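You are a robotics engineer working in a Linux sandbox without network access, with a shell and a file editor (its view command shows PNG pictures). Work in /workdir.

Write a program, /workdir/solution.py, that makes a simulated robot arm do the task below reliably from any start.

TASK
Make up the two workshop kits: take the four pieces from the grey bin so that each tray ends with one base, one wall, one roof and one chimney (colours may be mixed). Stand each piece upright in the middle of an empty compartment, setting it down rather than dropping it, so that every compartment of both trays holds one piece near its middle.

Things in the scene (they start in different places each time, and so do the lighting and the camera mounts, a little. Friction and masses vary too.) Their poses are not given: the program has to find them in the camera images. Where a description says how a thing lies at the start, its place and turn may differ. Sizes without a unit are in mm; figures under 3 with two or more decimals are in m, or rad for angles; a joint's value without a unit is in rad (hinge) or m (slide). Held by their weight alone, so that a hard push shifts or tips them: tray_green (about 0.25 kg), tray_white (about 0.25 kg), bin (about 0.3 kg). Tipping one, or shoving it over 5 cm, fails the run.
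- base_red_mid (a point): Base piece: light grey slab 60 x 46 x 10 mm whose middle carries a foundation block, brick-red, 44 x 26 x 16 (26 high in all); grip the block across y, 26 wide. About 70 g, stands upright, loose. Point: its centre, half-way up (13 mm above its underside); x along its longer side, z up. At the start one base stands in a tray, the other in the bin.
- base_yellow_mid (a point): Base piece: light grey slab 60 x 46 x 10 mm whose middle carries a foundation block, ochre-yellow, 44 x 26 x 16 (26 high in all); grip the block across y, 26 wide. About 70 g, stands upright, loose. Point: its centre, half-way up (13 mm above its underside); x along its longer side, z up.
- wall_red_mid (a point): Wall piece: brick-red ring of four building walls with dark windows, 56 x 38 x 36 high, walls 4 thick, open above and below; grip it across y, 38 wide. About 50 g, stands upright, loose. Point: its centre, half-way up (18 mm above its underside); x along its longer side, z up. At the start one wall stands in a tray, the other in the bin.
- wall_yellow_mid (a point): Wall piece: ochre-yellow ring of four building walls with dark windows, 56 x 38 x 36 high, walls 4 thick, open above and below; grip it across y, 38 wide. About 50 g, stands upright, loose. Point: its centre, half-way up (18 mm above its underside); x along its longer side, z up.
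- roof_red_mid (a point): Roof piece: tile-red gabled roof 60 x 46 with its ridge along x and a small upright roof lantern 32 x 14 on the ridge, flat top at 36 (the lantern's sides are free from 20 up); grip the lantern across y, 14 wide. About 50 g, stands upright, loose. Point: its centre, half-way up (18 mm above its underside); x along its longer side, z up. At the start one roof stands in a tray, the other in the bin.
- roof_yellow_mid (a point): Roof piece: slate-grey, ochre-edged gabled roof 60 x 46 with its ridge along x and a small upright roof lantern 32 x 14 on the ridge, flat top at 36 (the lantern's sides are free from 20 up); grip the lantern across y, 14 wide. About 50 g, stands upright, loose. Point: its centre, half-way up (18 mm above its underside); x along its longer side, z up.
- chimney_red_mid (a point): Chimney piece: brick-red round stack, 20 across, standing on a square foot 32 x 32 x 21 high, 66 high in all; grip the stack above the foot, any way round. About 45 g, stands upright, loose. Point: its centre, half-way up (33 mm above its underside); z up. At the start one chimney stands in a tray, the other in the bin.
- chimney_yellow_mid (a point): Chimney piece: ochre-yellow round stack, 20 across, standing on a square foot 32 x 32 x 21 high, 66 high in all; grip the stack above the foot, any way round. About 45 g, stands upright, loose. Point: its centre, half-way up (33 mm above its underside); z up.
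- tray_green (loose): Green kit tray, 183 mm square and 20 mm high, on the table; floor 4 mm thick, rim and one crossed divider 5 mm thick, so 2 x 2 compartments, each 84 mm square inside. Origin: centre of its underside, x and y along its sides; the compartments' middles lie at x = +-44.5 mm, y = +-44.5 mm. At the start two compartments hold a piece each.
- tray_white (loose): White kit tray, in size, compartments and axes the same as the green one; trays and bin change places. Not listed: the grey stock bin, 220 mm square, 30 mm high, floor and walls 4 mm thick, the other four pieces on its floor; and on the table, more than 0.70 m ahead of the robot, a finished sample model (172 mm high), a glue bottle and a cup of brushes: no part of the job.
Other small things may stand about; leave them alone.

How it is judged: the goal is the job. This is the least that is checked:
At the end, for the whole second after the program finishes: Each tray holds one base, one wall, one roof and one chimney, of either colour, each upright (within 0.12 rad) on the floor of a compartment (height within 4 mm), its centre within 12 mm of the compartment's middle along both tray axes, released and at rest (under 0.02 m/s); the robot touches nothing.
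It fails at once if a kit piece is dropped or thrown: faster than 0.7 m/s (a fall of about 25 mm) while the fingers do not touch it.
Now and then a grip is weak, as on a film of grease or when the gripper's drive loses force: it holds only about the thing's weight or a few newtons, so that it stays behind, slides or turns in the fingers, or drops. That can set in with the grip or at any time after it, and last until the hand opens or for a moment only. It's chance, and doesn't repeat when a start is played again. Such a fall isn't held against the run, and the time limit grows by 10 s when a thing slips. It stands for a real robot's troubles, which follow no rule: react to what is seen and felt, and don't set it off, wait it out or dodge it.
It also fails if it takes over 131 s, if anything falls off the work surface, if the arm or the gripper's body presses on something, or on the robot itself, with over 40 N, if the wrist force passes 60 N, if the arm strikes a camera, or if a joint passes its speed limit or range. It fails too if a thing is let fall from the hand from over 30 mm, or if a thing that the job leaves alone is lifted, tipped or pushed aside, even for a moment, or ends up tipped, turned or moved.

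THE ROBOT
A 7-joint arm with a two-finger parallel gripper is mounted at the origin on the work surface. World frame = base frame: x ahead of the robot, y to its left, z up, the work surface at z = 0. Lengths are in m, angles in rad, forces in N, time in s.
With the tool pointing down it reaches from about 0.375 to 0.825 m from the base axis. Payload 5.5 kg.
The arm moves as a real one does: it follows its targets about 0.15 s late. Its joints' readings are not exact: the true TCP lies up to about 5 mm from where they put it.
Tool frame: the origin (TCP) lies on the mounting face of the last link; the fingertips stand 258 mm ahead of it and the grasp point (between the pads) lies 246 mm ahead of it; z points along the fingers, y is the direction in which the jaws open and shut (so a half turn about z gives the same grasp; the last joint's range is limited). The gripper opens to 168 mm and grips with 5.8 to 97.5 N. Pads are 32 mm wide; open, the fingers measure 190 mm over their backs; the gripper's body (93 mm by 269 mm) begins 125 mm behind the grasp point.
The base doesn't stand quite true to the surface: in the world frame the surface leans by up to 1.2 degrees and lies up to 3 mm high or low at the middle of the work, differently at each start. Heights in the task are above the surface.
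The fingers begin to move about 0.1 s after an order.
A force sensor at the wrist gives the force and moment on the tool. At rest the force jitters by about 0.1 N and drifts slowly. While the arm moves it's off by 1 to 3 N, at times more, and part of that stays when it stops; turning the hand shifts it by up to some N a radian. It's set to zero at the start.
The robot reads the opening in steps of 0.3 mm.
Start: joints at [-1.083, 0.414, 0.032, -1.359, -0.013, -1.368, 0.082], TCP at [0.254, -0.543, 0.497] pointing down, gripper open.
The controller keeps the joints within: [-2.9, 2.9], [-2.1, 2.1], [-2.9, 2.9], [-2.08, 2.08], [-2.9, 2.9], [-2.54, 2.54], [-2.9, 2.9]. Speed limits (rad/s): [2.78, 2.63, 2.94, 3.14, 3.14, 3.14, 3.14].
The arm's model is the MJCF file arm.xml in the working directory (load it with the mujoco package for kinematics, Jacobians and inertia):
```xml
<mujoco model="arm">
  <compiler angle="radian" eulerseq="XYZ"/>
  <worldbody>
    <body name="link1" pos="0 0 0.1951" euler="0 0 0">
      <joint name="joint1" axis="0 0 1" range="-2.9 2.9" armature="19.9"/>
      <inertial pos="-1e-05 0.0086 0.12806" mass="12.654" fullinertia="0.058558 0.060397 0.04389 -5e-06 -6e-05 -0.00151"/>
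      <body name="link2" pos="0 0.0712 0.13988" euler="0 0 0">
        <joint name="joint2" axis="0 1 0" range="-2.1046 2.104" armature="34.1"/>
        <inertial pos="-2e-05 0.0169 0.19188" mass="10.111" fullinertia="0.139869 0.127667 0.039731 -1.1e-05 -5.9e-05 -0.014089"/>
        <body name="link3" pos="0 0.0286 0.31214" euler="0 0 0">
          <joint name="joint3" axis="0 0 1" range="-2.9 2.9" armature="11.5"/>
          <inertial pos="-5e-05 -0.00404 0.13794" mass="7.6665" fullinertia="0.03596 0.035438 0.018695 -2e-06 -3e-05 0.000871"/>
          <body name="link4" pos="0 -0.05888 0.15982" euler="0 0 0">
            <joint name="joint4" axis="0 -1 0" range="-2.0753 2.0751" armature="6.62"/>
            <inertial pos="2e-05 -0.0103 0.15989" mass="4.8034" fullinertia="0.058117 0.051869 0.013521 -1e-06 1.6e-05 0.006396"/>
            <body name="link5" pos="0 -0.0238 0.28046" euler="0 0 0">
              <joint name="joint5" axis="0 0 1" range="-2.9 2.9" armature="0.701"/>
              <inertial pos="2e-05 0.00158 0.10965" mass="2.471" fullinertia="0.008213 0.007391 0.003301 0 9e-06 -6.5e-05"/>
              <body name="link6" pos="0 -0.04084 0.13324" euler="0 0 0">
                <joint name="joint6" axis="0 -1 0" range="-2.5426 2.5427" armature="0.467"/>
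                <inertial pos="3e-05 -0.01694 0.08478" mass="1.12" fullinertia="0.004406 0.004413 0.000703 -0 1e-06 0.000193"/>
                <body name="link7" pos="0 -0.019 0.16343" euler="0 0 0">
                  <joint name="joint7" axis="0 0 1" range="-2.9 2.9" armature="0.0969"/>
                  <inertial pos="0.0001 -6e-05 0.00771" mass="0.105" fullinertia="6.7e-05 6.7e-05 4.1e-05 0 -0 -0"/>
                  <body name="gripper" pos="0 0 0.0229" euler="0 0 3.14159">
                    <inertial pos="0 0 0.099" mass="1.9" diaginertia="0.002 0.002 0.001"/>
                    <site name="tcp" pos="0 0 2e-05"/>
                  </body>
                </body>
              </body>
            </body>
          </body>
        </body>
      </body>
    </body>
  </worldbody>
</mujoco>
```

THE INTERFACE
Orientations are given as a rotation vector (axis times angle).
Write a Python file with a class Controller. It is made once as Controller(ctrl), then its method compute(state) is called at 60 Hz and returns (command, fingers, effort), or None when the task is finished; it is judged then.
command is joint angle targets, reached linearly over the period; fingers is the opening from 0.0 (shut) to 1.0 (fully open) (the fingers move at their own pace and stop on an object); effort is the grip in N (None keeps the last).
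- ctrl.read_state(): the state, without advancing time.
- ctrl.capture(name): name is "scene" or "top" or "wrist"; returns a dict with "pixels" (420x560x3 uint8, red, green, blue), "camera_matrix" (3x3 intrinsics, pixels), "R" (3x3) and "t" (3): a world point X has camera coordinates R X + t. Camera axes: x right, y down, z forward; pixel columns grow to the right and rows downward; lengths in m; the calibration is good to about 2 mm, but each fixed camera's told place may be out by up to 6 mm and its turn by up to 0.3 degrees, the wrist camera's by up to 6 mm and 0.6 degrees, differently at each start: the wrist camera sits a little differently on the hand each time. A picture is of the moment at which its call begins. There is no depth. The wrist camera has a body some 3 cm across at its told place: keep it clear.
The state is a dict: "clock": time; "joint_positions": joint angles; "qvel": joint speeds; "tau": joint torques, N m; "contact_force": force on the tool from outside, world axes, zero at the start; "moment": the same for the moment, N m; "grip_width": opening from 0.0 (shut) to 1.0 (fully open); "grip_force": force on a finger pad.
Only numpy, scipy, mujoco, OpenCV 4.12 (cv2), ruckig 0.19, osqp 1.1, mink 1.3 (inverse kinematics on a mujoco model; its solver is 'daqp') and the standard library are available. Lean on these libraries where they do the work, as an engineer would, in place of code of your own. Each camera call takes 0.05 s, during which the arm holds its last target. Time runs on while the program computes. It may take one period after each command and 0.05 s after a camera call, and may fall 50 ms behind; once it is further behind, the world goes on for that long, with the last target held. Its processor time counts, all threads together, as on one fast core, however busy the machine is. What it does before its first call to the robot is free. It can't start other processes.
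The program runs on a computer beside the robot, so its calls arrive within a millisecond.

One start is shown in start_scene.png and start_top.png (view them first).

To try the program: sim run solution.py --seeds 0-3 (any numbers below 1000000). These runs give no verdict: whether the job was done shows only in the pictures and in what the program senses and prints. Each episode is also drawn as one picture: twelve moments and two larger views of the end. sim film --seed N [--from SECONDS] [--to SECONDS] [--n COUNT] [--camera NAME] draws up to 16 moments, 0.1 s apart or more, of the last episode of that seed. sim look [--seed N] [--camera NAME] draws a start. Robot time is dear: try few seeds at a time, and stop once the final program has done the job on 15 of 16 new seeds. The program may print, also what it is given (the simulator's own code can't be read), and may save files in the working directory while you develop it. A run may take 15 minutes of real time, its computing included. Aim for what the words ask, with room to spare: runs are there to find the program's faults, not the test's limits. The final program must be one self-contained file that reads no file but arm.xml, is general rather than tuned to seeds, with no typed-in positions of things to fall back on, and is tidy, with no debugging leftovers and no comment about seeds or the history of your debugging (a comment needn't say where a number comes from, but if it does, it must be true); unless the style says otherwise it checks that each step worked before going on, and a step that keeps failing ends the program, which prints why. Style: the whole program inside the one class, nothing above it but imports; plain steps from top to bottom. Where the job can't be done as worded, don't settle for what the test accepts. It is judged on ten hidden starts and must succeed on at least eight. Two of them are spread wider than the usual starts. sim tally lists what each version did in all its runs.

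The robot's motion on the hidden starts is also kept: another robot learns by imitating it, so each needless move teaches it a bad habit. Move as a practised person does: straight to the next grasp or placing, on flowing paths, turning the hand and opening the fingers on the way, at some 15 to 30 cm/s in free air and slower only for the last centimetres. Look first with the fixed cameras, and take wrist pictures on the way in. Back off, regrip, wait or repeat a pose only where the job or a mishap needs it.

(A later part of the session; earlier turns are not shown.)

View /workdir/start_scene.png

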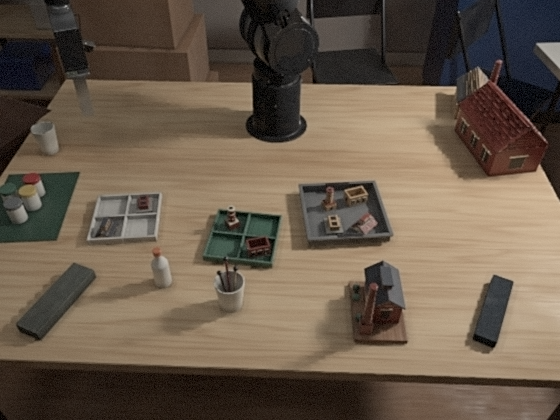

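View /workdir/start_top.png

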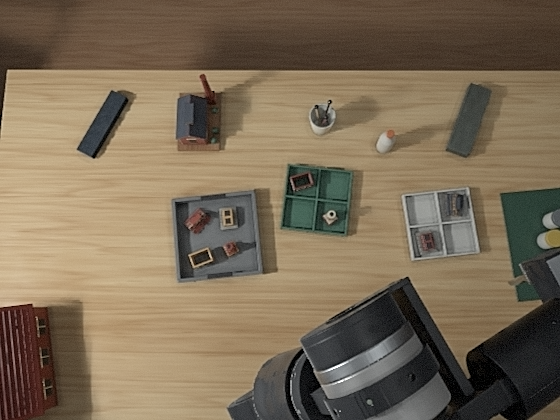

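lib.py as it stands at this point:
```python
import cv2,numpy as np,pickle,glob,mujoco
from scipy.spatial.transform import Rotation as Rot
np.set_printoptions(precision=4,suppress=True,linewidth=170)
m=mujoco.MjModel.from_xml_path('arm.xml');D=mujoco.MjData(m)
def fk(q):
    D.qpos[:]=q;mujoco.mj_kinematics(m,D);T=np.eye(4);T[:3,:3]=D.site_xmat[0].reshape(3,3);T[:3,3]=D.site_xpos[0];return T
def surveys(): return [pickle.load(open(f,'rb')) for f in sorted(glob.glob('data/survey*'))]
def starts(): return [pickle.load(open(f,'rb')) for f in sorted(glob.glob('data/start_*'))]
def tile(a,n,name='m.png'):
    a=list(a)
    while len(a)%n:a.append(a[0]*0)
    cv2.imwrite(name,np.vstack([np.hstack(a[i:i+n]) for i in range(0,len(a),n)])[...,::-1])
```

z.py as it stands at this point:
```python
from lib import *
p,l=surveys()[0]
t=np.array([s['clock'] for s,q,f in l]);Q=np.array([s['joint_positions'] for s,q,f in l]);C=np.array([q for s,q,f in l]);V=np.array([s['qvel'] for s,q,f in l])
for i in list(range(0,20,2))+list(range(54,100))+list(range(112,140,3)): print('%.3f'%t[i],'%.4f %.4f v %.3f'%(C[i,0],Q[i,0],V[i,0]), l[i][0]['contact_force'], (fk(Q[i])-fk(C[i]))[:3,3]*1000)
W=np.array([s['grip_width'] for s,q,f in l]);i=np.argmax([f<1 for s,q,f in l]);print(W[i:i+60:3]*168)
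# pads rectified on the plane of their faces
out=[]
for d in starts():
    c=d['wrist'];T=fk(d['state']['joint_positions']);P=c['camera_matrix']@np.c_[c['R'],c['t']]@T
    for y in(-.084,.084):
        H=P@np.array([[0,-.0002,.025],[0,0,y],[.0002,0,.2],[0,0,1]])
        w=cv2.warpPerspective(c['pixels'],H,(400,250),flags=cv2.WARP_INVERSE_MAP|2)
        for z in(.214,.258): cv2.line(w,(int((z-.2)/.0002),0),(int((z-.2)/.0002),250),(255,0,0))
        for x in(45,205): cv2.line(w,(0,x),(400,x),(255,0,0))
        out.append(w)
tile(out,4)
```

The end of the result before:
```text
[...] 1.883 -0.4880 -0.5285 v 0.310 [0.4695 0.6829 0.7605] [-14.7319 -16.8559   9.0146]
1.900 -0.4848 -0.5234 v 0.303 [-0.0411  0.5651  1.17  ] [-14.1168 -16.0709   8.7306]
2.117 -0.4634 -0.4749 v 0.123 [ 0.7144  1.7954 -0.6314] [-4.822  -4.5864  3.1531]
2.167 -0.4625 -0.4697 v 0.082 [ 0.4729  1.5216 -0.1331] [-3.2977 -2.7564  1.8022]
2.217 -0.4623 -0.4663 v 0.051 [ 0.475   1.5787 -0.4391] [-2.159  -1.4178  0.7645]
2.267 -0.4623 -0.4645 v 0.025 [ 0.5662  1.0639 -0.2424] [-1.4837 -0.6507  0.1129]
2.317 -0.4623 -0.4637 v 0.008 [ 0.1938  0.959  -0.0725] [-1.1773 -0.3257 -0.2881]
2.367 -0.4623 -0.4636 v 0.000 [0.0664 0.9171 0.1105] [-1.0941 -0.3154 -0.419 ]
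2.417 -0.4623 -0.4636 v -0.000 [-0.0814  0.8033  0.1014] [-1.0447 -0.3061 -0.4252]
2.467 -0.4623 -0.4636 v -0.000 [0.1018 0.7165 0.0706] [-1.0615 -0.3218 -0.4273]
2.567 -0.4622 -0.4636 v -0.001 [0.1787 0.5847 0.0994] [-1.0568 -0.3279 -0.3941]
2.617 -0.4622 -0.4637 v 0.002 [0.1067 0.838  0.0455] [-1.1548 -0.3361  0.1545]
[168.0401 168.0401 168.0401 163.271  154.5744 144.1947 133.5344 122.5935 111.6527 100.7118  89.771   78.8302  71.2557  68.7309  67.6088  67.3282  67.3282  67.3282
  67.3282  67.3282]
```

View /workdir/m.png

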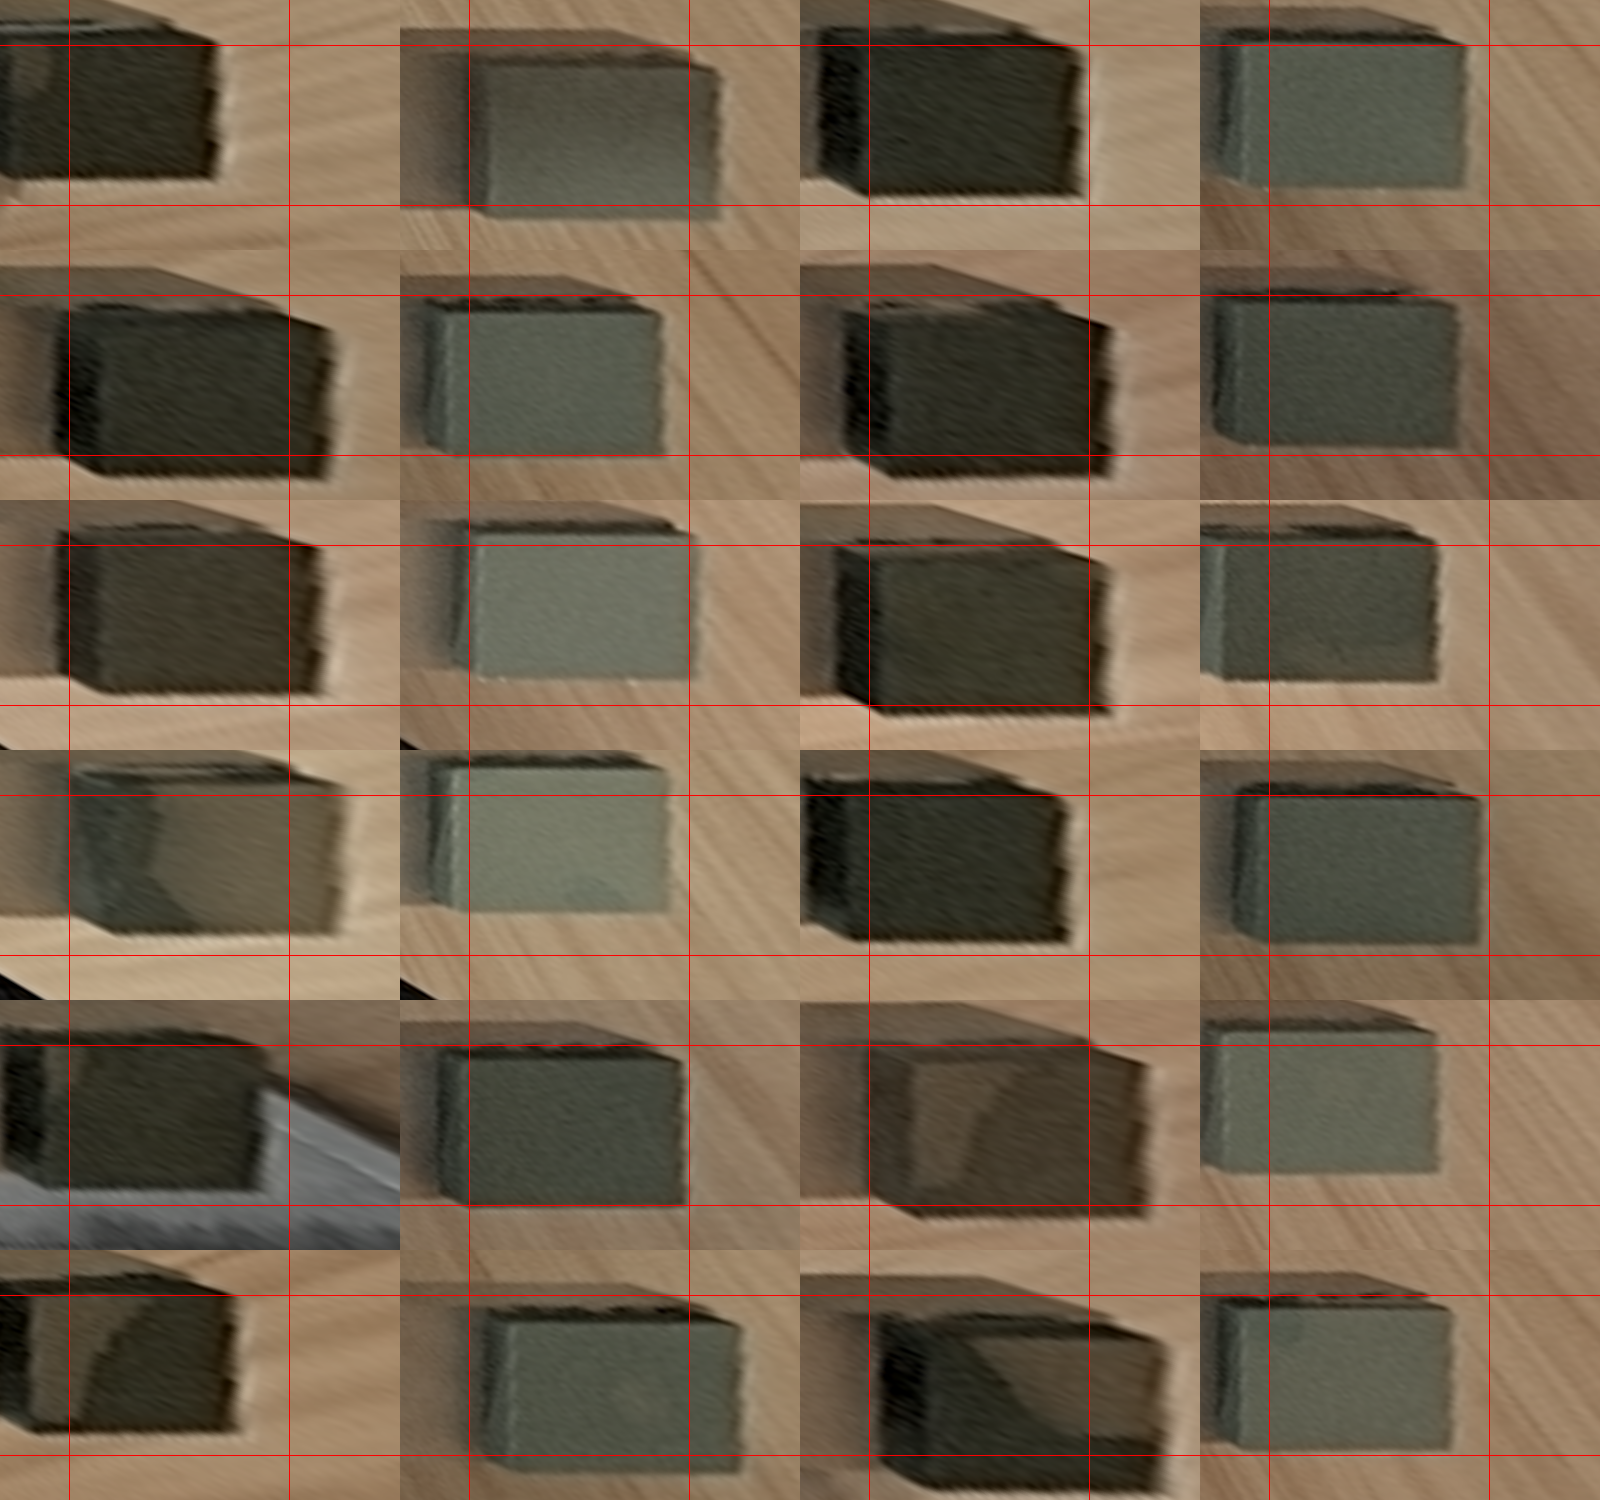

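```bash
cd /workdir; cat > per.py <<'E'
from lib import *
class P:
    BIN=0.220
    @staticmethod
    def pose(xyz, rotvec=(0,0,0)):
        T=np.eye(4);T[:3,:3]=cv2.Rodrigues(np.array(rotvec,float))[0];T[:3,3]=xyz;return T
    @staticmethod
    def project(P,X):
        u=X@P[:,:3].T+P[:,3];return u[...,:2]/u[...,2:]
    def view(self,c,fix=np.eye(4)):
        E=fix@np.vstack([np.c_[c['R'],c['t']],[0,0,0,1]])
        return dict(rgb=c['pixels'].astype(np.float32),P=c['camera_matrix']@E[:3],eye=np.linalg.inv(E)[:3,3],free=np.ones((420,560),np.float32))
    def fit_edges(self,image,free,P,T,segments,sigma,reach):
        """segments run so that the image gets brighter to their right"""
        seg=np.array(segments);along=np.linspace(.06,.94,24)[:,None]
        X=(seg[:,None,0]*(1-along)+seg[:,None,1]*along).reshape(-1,3)
        tang=np.repeat(seg[:,1]-seg[:,0],len(along),0)*.01
        x=np.zeros(6);at=lambda x,X=X:self.project(P@T@self.pose(x[:3],x[3:]),X)
        for window in (reach,5,3,2,2):
            uv=at(x);d=at(x,X+tang)-uv;d/=np.linalg.norm(d,axis=1)[:,None];n=d[:,::-1]*[-1,1]
            s=np.arange(-window-1,window+1.1,.5)
            grid=(uv[:,None]+s[:,None]*n[:,None]).astype(np.float32)
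            prof=sum(cv2.remap(image,grid+(k*d[:,None]).astype(np.float32),None,cv2.INTER_LINEAR) for k in(-1,0,1))/3
            edge=np.maximum(prof[:,4:]-prof[:,:-4],0)*(cv2.remap(free,grid[:,2:-2],None,cv2.INTER_NEAREST));s=s[2:-2]
            rows=np.arange(len(X))
            if window==reach:
                shifts=np.mgrid[-reach:reach+1,-reach:reach+1].reshape(2,-1).T
                idx=np.clip(np.rint(2*(shifts@n.T+reach)).astype(int),0,len(s)-1)
                votes=cv2.dilate(np.minimum(edge,30),np.ones((1,5)))[rows,idx].sum(1)
                off=n@shifts[votes.argmax()];w=np.ones(len(X))
            else:
                k=np.clip((edge*np.exp(-.5*(s/window)**2)).argmax(1),2,len(s)-3)
                near=k[:,None]+np.arange(-2,3);e=edge[rows[:,None],near]**2+1e-6
                off=(e*s[near]).sum(1)/e.sum(1);w=np.clip(edge[rows,k]/15-.3,0,1)
            J=np.stack([((at(x+h)-uv)*n).sum(1)/1e-4 for h in np.eye(6)*1e-4],1)
            step=np.zeros(6)
            for scale in (3,1.5,.7,.5):
                W=w/(1+((off-J@step)/scale)**2)**2
                step=np.linalg.solve(J.T@(J*W[:,None])+np.diag(1/sigma**2),J.T@(W*off)-x/sigma**2)
            x+=step
        self.dbg=(uv+off[:,None]*n,W,off-J@step)
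        return T@self.pose(x[:3],x[3:]),np.mean(w*(abs(off-J@step)<1))
    def calibrate(self,c,tool,width):
        E=np.vstack([np.c_[c['R'],c['t']],[0,0,0,1]])@tool
        seg=[]
        for s in(-1,1):
            a,b,cc=[(E@[x,s*width/2,z,1])[:3] for x,z in((.0145,.2565),(-.0145,.2565),(-.0145,.212))]
            seg+=[(a,b),(b,cc)] if s>0 else [(b,a),(cc,b)]
        return self.fit_edges(c['pixels'][...,0].astype(np.float32),np.ones((420,560),np.float32),c['camera_matrix']@np.eye(4)[:3],np.eye(4),seg,np.r_[[.004]*3,[.005]*3],12)
    def fit_box(self,v,T,name,reach,sigma):
        half,h=(self.BIN/2,.03) if name=='bin' else (.0915,.02)
        eye=(np.linalg.inv(T)@np.r_[v['eye'],1])[:2];c=np.array([[1,1],[-1,1],[-1,-1],[1,-1]])*half;seg=[]
        for a,b in zip(c,np.roll(c,-1,0)):
            z=0 if eye@(a+b)/2>half**2 else h
            seg.append((np.r_[a,z],np.r_[b,z]))
        return self.fit_edges(v['rgb'][...,0]-v['rgb'][...,2],v['free'],v['P'],T,seg,sigma,reach)
    def find_boxes(self,views):
        res=.004;G=np.array([[res,0,.2],[0,res,-.65],[0,0,.015],[0,0,1]]);maps=[]
        for v in views:
            w=cv2.warpPerspective(v['rgb'],v['P']@G,(175,325),flags=cv2.WARP_INVERSE_MAP|1,borderMode=cv2.BORDER_REPLICATE)
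            wood=np.median(w.reshape(-1,3),0);tot=w.sum(2)+20
            warm=(w[...,0]-w[...,2])/tot/((wood[0]-wood[2])/(wood.sum()+20))
            plain=np.clip((.7-warm)*4,0,1);green=np.clip(((w[...,1]-w[...,0])/tot-.02)*30,0,1);lum=tot/wood.sum()
            maps.append(dict(plain=plain,green=green,white=plain*(1-green)*np.clip((lum-.7)*5,0,1),bin=plain*(1-green)*np.clip((1-lum)*5,0,1)*np.clip((lum-.25)*8,0,1)))
        maps={k:np.mean([m[k] for m in maps],0).astype(np.float32) for k in maps[0]};self.maps=maps
        g=np.mgrid[-45:46,-45:46][::-1]*res;out={}
        for name in('green','bin','white'):
            half=.11 if name=='bin' else .0915;best=(-9,)
            for yaw in np.radians(np.arange(-45,45,4)):
                r=np.maximum(abs(g[0]*np.cos(yaw)+g[1]*np.sin(yaw)),abs(g[1]*np.cos(yaw)-g[0]*np.sin(yaw)))-half
                inside=(r<0)*(1+2*(r>-.012));ring=(r>0)&(r<.016)
                sc=cv2.filter2D(maps[name]+maps['plain'],-1,(inside/inside.sum()-ring/ring.sum()).astype(np.float32))
                _,top,_,(i,j)=cv2.minMaxLoc(sc)
                if top>best[0]:best=(top,self.pose([.2+i*res,-.65+j*res,0],[0,0,yaw]),(i,j))
            out[name]=best[:2]
            for mm in maps.values(): cv2.circle(mm,best[2],int(half/res),0,-1)
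        return out
E
cat > z.py <<'E'
from per import *
import time
p=P();out=[]
for d in starts():
    c=d['wrist'];C,sup=p.calibrate(c,fk(d['state']['joint_positions']),.168)
    print(C[:3,3]*1000,np.degrees(cv2.Rodrigues(C[:3,:3])[0].ravel()),round(sup,2),np.median(abs(p.dbg[2])))
    vs=[p.view(d[n]) for n in('top','scene')];t=time.time();B=p.find_boxes(vs);t=time.time()-t
    for n,(sc,T) in B.items():
        s=f'   {n} {sc:.2f} {T[:2,3]} {np.degrees(np.arctan2(T[1,0],T[0,0])):.0f}'
        for v in vs:
            T2,sup=p.fit_box(v,T,n,6,np.array([.02,.02,.001,.001,.001,.1]));s+=f' | {(T2-T)[:3,3]*1000} {np.degrees(np.arctan2(T2[1,0],T2[0,0])):.1f} {sup:.2f}'
        print(s)
print(t)
for pics,l in surveys():
    C,sup=p.calibrate(pics[2],fk(pics[2]['state']['joint_positions']),.168)
    for c in pics[2:10]:
        C2,sup=p.calibrate(c,fk(c['state']['joint_positions']),.168);print((C2@[0.02,.04,.25,1]-[0.02,.04,.25,1])[:3]*1000,sup)
    B=p.find_boxes([p.view(c) for c in pics[:2]])
    for n,(sc,T) in B.items():
        T,_=p.fit_box(p.view(pics[0]),T,n,6,np.array([.02,.02,.001,.001,.001,.1]));print(n,T[:3,3])
        for i,c in enumerate(pics[3:15]):
            v=p.view(c,C);v['free'][330:]=0
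            T2,sup=p.fit_box(v,T,n,18,np.array([.02,.02,.01,.015,.015,.05]))
            if sup>.55:print('  ',i,'h %.3f'%v['eye'][2],(T2-T)[:3,3]*1000,np.degrees(T2[:2,2]),'%.2f %.2f %.2f'%(np.degrees(np.arctan2(T2[1,0],T2[0,0])),sup,np.median(abs(p.dbg[2]))))
E
python z.py
```

```text
[-2.9013  1.2723 -0.3694] [-0.043  -0.1188 -0.1149] 1.0 0.051185271073858465
   green 1.20 [ 0.456 -0.286] 11 | [-0.1532  4.572  -0.0666] 10.4 0.98 | [10.5082 -4.1134 -0.0875] 10.3 0.85
   bin 0.69 [0.46  0.358] -1 | [13.4487 10.9893  0.0478] 0.2 0.50 | [11.7752  0.4937  0.0795] 0.3 0.46
   white 1.15 [0.564 0.006] -1 | [-2.0411  6.8424 -0.0065] -1.8 0.93 | [ 9.0866 -2.6497  0.1182] -2.1 0.63
[ 0.6086 -0.7826 -2.4623] [-0.0275 -0.0342 -0.0898] 1.0 0.04619168940083178
   green 1.25 [ 0.468 -0.234] 3 | [-3.6303 -0.0484 -0.0079] 1.9 0.90 | [ 2.1818  4.2153 -0.1358] 1.9 0.59
   bin 0.82 [0.46  0.382] -1 | [9.73   0.612  0.0256] 0.3 0.50 | [6.3469 1.5211 0.047 ] 1.0 0.61
   white 1.52 [0.6   0.066] -9 | [-0.8454 -2.4123  0.0854] -8.0 0.95 | [2.6817 1.1253 0.0294] -7.7 0.50
[1.6055 2.5514 1.8791] [-0.0624  0.1411  0.3197] 1.0 0.05801878142259127
   green 1.23 [0.5  0.33] -9 | [ 3.122   2.1578 -0.0028] -9.5 0.95 | [-9.7992  4.6834 -0.0048] -9.2 0.74
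   bin 0.86 [0.584 0.038] -9 | [3.029  4.1804 0.0197] -8.2 0.50 | [-6.7893  7.1044  0.0398] -7.8 0.45
   white 1.38 [ 0.52  -0.266] -9 | [ 2.0254 -4.026   0.0551] -10.3 0.93 | [ 2.578   2.8934 -0.0231] -9.8 0.45
[ 2.1815  2.1907 -0.6289] [-0.0709 -0.1066 -0.2941] 1.0 0.08419684395355247
   green 1.17 [ 0.588 -0.002] -13 | [2.0239 2.0221 0.0724] -11.4 0.99 | [-20.5209   3.4206   0.1257] -11.4 0.46
   bin 0.67 [ 0.564 -0.306] 7 | [-8.6048 -3.3927 -0.005 ] 4.9 0.43 | [23.5593  0.5054 -0.0639] 5.4 0.24
   white 0.53 [ 0.504 -0.634] -5 | [ -0.4785 -39.5274   0.0355] 5.2 0.52 | [-10.0549  -0.5196   0.0235] 4.0 0.15
[ 1.0379 -3.2951  3.9904] [ 0.0335 -0.0694 -0.2448] 1.0 0.06289055634962173
   green 1.27 [0.544 0.246] -9 | [-0.8519  0.4595 -0.0929] -9.9 0.99 | [-10.8087   2.822    0.1716] -9.6 0.63
   bin 0.81 [ 0.64  -0.062] -1 | [-3.112   5.2745  0.1062] -1.0 0.66 | [-19.4158   5.9853   0.0538] -0.6 0.40
   white 1.24 [ 0.52  -0.378] -9 | [ 0.5274 -2.0848  0.0301] -7.7 0.89 | [-7.9493 -4.8292  0.0824] -7.9 0.32
[ 2.2926  0.0934 -4.058 ] [-0.0549 -0.0086 -0.1695] 1.0 0.06353203660065283
   green 1.24 [ 0.628 -0.042] -1 | [-2.1102 -0.1799  0.0557] -2.7 0.89 | [-0.349   1.123   0.0465] -2.5 0.51
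   bin 0.72 [ 0.552 -0.334] 7 | [-5.4725  3.621   0.0044] 8.1 0.46 | [-5.5431  5.29    0.0107] 8.3 0.39
   white 1.25 [0.52  0.278] -5 | [ 2.3492 -1.591   0.1042] -4.0 0.73 | [1.377  0.0113 0.0212] -3.7 0.28
[ 1.9403 -5.6175  1.2618] [0.101  0.0939 0.2473] 1.0 0.06878821033496899
   green 1.47 [0.596 0.046] -5 | [-1.1189  0.2021 -0.0308] -5.3 0.91 | [-3.5021 -3.1924  0.0233] -4.6 0.76
   bin 0.78 [ 0.504 -0.294] -5 | [12.7407  8.9084  0.0208] -6.4 0.45 | [ 9.3643 -0.9922  0.1238] -5.7 0.44
   white 1.10 [0.56 0.35] -9 | [2.0668 3.4251 0.0711] -10.5 0.76 | [-8.7419  1.0187  0.0995] -10.1 0.46
[-0.3321 -0.5065 -1.5786] [-0.0432 -0.0344 -0.1563] 1.0 0.06338192888626282
   green 1.24 [ 0.644 -0.09 ] -5 | [ 0.4019 -1.4632 -0.0246] -6.2 1.00 | [-7.5875  2.4603  0.0554] -6.2 0.61
   bin 0.71 [ 0.532 -0.39 ] 7 | [ 6.3484 -7.201   0.0054] 7.4 0.44 | [15.5796 -0.381  -0.0442] 7.5 0.24
   white 0.67 [0.476 0.222] -5 | [-5.3292  0.4728 -0.0012] -4.9 0.26 | [ 9.073   2.152  -0.0258] -5.0 0.32
[-1.0831  0.5458 -0.9988] [-0.0293  0.096   0.3281] 0.98 0.058502919952740276
   green 1.17 [0.404 0.326] 7 | [-1.5929  0.5272 -0.0671] 6.5 0.94 | [ 8.9788 -0.6403 -0.1   ] 6.3 0.57
   bin 0.69 [ 0.436 -0.334] -5 | [ 4.4146 12.0769  0.0022] -5.6 0.50 | [-1.8132 10.0979  0.118 ] -5.6 0.47
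   white 1.29 [ 0.472 -0.01 ] -1 | [-1.0155  1.3076  0.1136] -2.9 0.84 | [8.0147 3.1087 0.0185] -2.7 0.37
[ 3.0414 -1.2155 -1.5343] [0.0306 0.1025 0.0335] 1.0 0.053952028488635395
   green 1.43 [0.572 0.018] 7 | [ 3.4742 -1.419  -0.0401] 6.2 0.99 | [-4.8477  0.6219 -0.0121] 6.3 0.80
   bin 0.75 [ 0.524 -0.286] 11 | [-4.9561 -5.965  -0.0011] 9.6 0.43 | [-10.536   -2.8936   0.0275] 10.0 0.29
   white 0.64 [0.592 0.286] -9 | [-23.8015   7.5221  -0.0138] -10.0 0.42 | [ 19.2224 -10.5834  -0.0643] -16.0 0.17
[-2.8037  1.2229  3.7085] [-0.0253 -0.1603 -0.1733] 1.0 0.03619342773150394
   green 1.17 [0.568 0.062] -9 | [-3.183  -1.7683 -0.0035] -8.4 0.95 | [-1.1805  3.7366  0.0925] -8.2 0.56
   bin 0.75 [0.508 0.346] -5 | [ 7.7545 -0.1419  0.0106] -4.2 0.50 | [-9.2566  5.7027  0.0345] -3.8 0.43
   white 1.41 [ 0.48  -0.282] 7 | [-0.5527 -2.809   0.094 ] 7.6 0.87 | [4.7609 2.7677 0.0251] 8.0 0.36
[2.8705 2.5801 2.7812] [-0.0554  0.1656  0.2568] 1.0 0.061015704089131664
   green 1.33 [0.46 0.39] -9 | [-2.8298  3.6245 -0.1376] -10.6 0.99 | [ 6.3822 -2.5747 -0.2178] -10.4 0.88
   bin 0.73 [ 0.46 -0.21] -1 | [5.7195 9.2837 0.0067] 0.3 0.50 | [1.2679 1.3762 0.1078] 0.2 0.60
   white 1.49 [0.608 0.086] -9 | [-0.8865  2.9609  0.0189] -8.4 0.99 | [ 3.7553 -1.2415  0.048 ] -8.6 0.59
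0.5609073638916016
[1.9354 2.9086 1.786 ] 1.0
[1.984  3.0396 1.902 ] 1.0
[1.9864 3.0019 1.9484] 1.0
[1.9359 2.9691 1.7899] 1.0
[1.9506 2.9518 1.7758] 1.0
[1.983  3.1069 1.8666] 0.94667107
[1.9497 3.0228 1.7675] 0.8962493
[1.9288 2.9042 1.6707] 0.92414236
green [ 0.5031  0.3322 -0.    ]
   8 h 0.361 [-11.5646  -1.4119   3.4657] [ 0.014  -0.1513] -9.49 0.94 0.01
   9 h 0.385 [-12.4519  -2.2478   3.523 ] [-0.1463 -0.1087] -9.57 0.89 0.03
   10 h 0.400 [-12.5907  -3.7076   2.5878] [ 0.0044 -0.0185] -9.62 0.86 0.02
   11 h 0.340 [-12.9055  -3.3983   2.9553] [ 0.101  -0.1264] -9.70 0.78 0.02
bin [0.587  0.0422 0.    ]
   8 h 0.361 [-8.4994 -3.3416  9.8581] [ 0.1004 -0.0819] -8.31 0.56 0.06
white [ 0.522  -0.27    0.0001]
   2 h 0.399 [-8.7554  1.4344 -2.41  ] [ 0.0518 -0.1146] -10.41 0.60 0.03
   3 h 0.340 [-8.5644  2.0062 -3.4056] [ 0.1332 -0.2298] -10.36 0.64 0.03
   4 h 0.363 [-9.5157  3.0857 -3.2374] [ 0.0489 -0.3909] -10.31 0.59 0.04
[-3.3397  1.4344 -0.3263] 1.0
[-3.3463  1.4716 -0.3614] 0.93632334
[-3.3258  1.4672 -0.3092] 0.92724544
[-3.369   1.4345 -0.3556] 0.9840006
[-3.3563  1.4321 -0.3251] 0.9756112
[-3.6584  1.2611  1.0872] 0.64863306
[-3.8904  2.1462  1.6826] 0.61722344
[-3.3712  1.4373 -0.3046] 1.0
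green [ 0.4558 -0.2814 -0.0001]
   1 h 0.419 [ 3.3783 -7.8218  0.8641] [ 0.268  -0.0321] 9.97 0.71 0.03
   2 h 0.399 [ 2.8537 -7.8985  1.1997] [ 0.2427 -0.0407] 10.08 0.81 0.02
   3 h 0.338 [ 2.9993 -7.826   1.0323] [ 0.51   -0.0061] 10.13 0.86 0.03
   4 h 0.360 [ 1.8901 -8.4247  0.5054] [ 0.75   -0.0933] 10.24 0.79 0.05
bin [0.4734 0.369  0.    ]
white [ 0.562   0.0128 -0.    ]
[ 0.5044 -0.7115 -2.4679] 0.99876595
[ 0.5105 -0.7044 -2.4479] 0.9728809
[ 0.4979 -0.7475 -2.4025] 0.87643003
[ 0.5148 -0.6896 -2.4802] 1.0
[ 0.4981 -0.7258 -2.5043] 1.0
[ 0.1744 -1.0371 -0.6284] 0.6997979
[ 0.3947 -0.3552 -2.1216] 0.5096008
[ 0.4937 -0.7228 -2.4992] 1.0
green [ 0.4644 -0.234  -0.    ]
   1 h 0.418 [-0.6745  8.8469 -4.806 ] [-0.1308 -0.0457] 1.54 0.82 0.03
   2 h 0.397 [-1.7133  7.8434 -4.924 ] [-0.34   -0.2612] 1.57 0.93 0.04
   3 h 0.336 [-1.7237  7.7905 -5.2647] [-0.6105 -0.3179] 1.56 0.94 0.04
   4 h 0.357 [-3.7901  7.2106 -6.8506] [-0.35   -0.0136] 1.51 0.88 0.02
bin [0.4697 0.3826 0.    ]
white [0.5992 0.0636 0.0001]
   5 h 0.382 [-4.4212  6.6538 -0.0832] [-0.1618 -0.2075] -8.01 0.62 0.03
   6 h 0.396 [-4.8351  6.8133  0.3997] [-0.0485 -0.0675] -8.07 0.62 0.02
[ 1.8822  2.4026 -0.6423] 1.0
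[ 1.869   2.39   -0.6184] 1.0
[ 1.9219  2.3604 -0.5487] 1.0
[ 1.8942  2.4263 -0.5959] 1.0
[ 1.9064  2.4068 -0.5908] 0.98123884
[6.5423 5.8733 1.1108] 0.50748515
[ 2.0125  2.4105 -0.6958] 0.7194492
[ 1.89    2.3917 -0.6159] 1.0
green [0.59   0.     0.0001]
   4 h 0.361 [-6.5278  5.0775  1.9435] [0.8879 0.4281] -11.11 0.65 0.11
   5 h 0.383 [-7.9415  2.0141  3.3418] [ 0.0425 -0.1722] -11.50 0.80 0.02
   6 h 0.397 [-8.9149  1.9658  2.3083] [ 0.1701 -0.2093] -11.41 0.90 0.02
   7 h 0.340 [-8.986   1.8254  2.1739] [ 0.2595 -0.4523] -11.42 0.85 0.03
   8 h 0.358 [-10.3124   0.7305   1.2032] [ 0.0864 -0.7303] -11.34 0.75 0.05
bin [ 0.5554 -0.3094 -0.    ]
white [ 0.5035 -0.6735  0.    ]
```

```bash
cd /workdir; cat > z.py <<'E'
from per import *
p=P();out=[]
S=starts()
for d in [S[i] for i in(0,3,7,9)]:
  for n in('top','scene'):
    v=p.view(d[n]);res=.004;G=np.array([[res,0,.2],[0,res,-.65],[0,0,.015],[0,0,1]])
    out.append(cv2.resize(cv2.warpPerspective(d[n]['pixels'],v['P']@G,(175,325),flags=cv2.WARP_INVERSE_MAP|1),None,fx=1.5,fy=1.5))
tile(out,8)
pics=surveys()[0][0];tile([cv2.resize(pics[8]['pixels'][10:290,80:360],None,fx=4,fy=4,interpolation=2),cv2.resize(pics[12]['pixels'][60:340,280:560],None,fx=4,fy=4,interpolation=2)],2,'m2.png')
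for pics,l in surveys():
    C,sup=p.calibrate(pics[2],fk(pics[2]['state']['joint_positions']),.168)
    B=p.find_boxes([p.view(c) for c in pics[:2]])
    for P.BIN in(.224,.228,.232):
        T,s=p.fit_box(p.view(pics[0]),B['bin'][1],'bin',6,np.array([.02,.02,.001,.001,.001,.1]));print(P.BIN,T[:3,3],s)
        for i,c in enumerate(pics[3:15]):
            v=p.view(c,C);v['free'][330:]=0
            T2,sup=p.fit_box(v,T,'bin',18,np.array([.02,.02,.01,.015,.015,.05]))
            if sup>.55:print('  ',i,'h %.3f'%v['eye'][2],(T2-T)[:3,3]*1000,np.degrees(T2[:2,2]),'%.2f %.2f %.2f'%(np.degrees(np.arctan2(T2[1,0],T2[0,0])),sup,np.median(abs(p.dbg[2]))))
E
python z.py
```

View /workdir/m.png

View /workdir/m2.png

```text
0.224 [0.5904 0.0396 0.0001] 0.75
   5 h 0.383 [-11.3078  -4.627   12.3767] [-0.0581 -0.4485] -8.26 0.83 0.03
   6 h 0.400 [-11.6351  -2.7833  12.4679] [ 0.0613 -0.3068] -8.28 0.89 0.02
   7 h 0.340 [-11.8474  -1.2451  10.5214] [ 0.0259 -0.5177] -8.26 0.84 0.02
   8 h 0.361 [-14.2862  -1.5983   9.3008] [-0.6648 -1.7148] -7.91 0.69 0.13
0.228 [0.5905 0.0374 0.0001] 0.7564996
   5 h 0.383 [-11.983   -1.37     6.5436] [-0.0722 -0.4023] -8.27 0.83 0.03
   6 h 0.400 [-12.4842  -1.0508   6.2678] [ 0.0698 -0.321 ] -8.27 0.89 0.02
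   7 h 0.340 [-12.5451  -0.0875   5.3599] [ 0.0458 -0.5005] -8.26 0.84 0.01
   8 h 0.361 [-14.4246  -2.2759   3.8188] [-0.6454 -1.6774] -7.98 0.69 0.16
0.232 [ 0.5903  0.0351 -0.0001] 0.91879225
   5 h 0.383 [-12.1597   2.0578   0.8001] [-0.0356 -0.3989] -8.26 0.83 0.03
   6 h 0.400 [-12.8743   0.8232   0.4589] [ 0.0274 -0.3066] -8.27 0.89 0.02
   7 h 0.340 [-12.9122   1.2223   0.3513] [ 0.0053 -0.5006] -8.29 0.84 0.02
   8 h 0.361 [-14.7763  -3.3077   0.8713] [ 0.0156 -0.2504] -8.24 0.58 0.05
0.224 [0.4714 0.3657 0.0002] 0.75
   9 h 0.385 [ -1.9205 -12.6641  12.307 ] [0.6969 0.0884] 0.72 0.81 0.04
   10 h 0.398 [-3.525  -9.4711 13.0297] [0.4256 0.1057] 0.75 0.77 0.03
0.228 [0.4687 0.3656 0.0002] 0.94781536
   9 h 0.385 [  0.3707 -12.5361   6.2846] [0.6292 0.1257] 0.72 0.81 0.04
   10 h 0.398 [ -0.7189 -11.2156   6.7602] [0.4324 0.109 ] 0.76 0.77 0.03
0.232 [ 0.4686  0.3656 -0.0002] 0.94888735
   9 h 0.385 [  0.1434 -12.5451   0.8157] [0.6105 0.1026] 0.71 0.81 0.04
   10 h 0.398 [ -0.3414 -12.9602   1.1043] [0.4232 0.0849] 0.78 0.77 0.03
0.224 [0.4657 0.3796 0.0002] 0.81216544
   9 h 0.379 [-4.2951  0.6831 10.1315] [-0.3329 -0.195 ] 0.06 0.71 0.03
   10 h 0.396 [-6.4261  2.5422 10.5559] [-0.2218 -0.0318] 0.05 0.74 0.02
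   11 h 0.337 [-7.6162  3.3044  8.7053] [-0.474   0.0083] 0.07 0.77 0.02
0.228 [0.4647 0.3791 0.0001] 0.9641741
   9 h 0.379 [-3.8495  1.7839  4.2882] [-0.336  -0.1894] 0.11 0.71 0.03
   10 h 0.396 [-5.18    2.3102  4.3301] [-0.2104 -0.0258] 0.10 0.74 0.02
   11 h 0.337 [-5.7159  2.6272  3.5711] [-0.3867 -0.0032] 0.07 0.77 0.02
0.232 [ 0.4648  0.3787 -0.0002] 0.96027994
   9 h 0.379 [-4.6167  2.8317 -1.0506] [-0.321  -0.1768] 0.07 0.71 0.03
   10 h 0.396 [-5.188   2.0258 -1.2229] [-0.188  -0.0513] 0.07 0.73 0.02
   11 h 0.337 [-5.0662  1.8634 -1.0732] [-0.3352 -0.0143] 0.07 0.77 0.02
0.224 [ 0.5535 -0.3116 -0.    ] 0.4205155
0.228 [ 0.5518 -0.3138 -0.    ] 0.41257095
0.232 [ 0.5499 -0.316  -0.    ] 0.40534306
```

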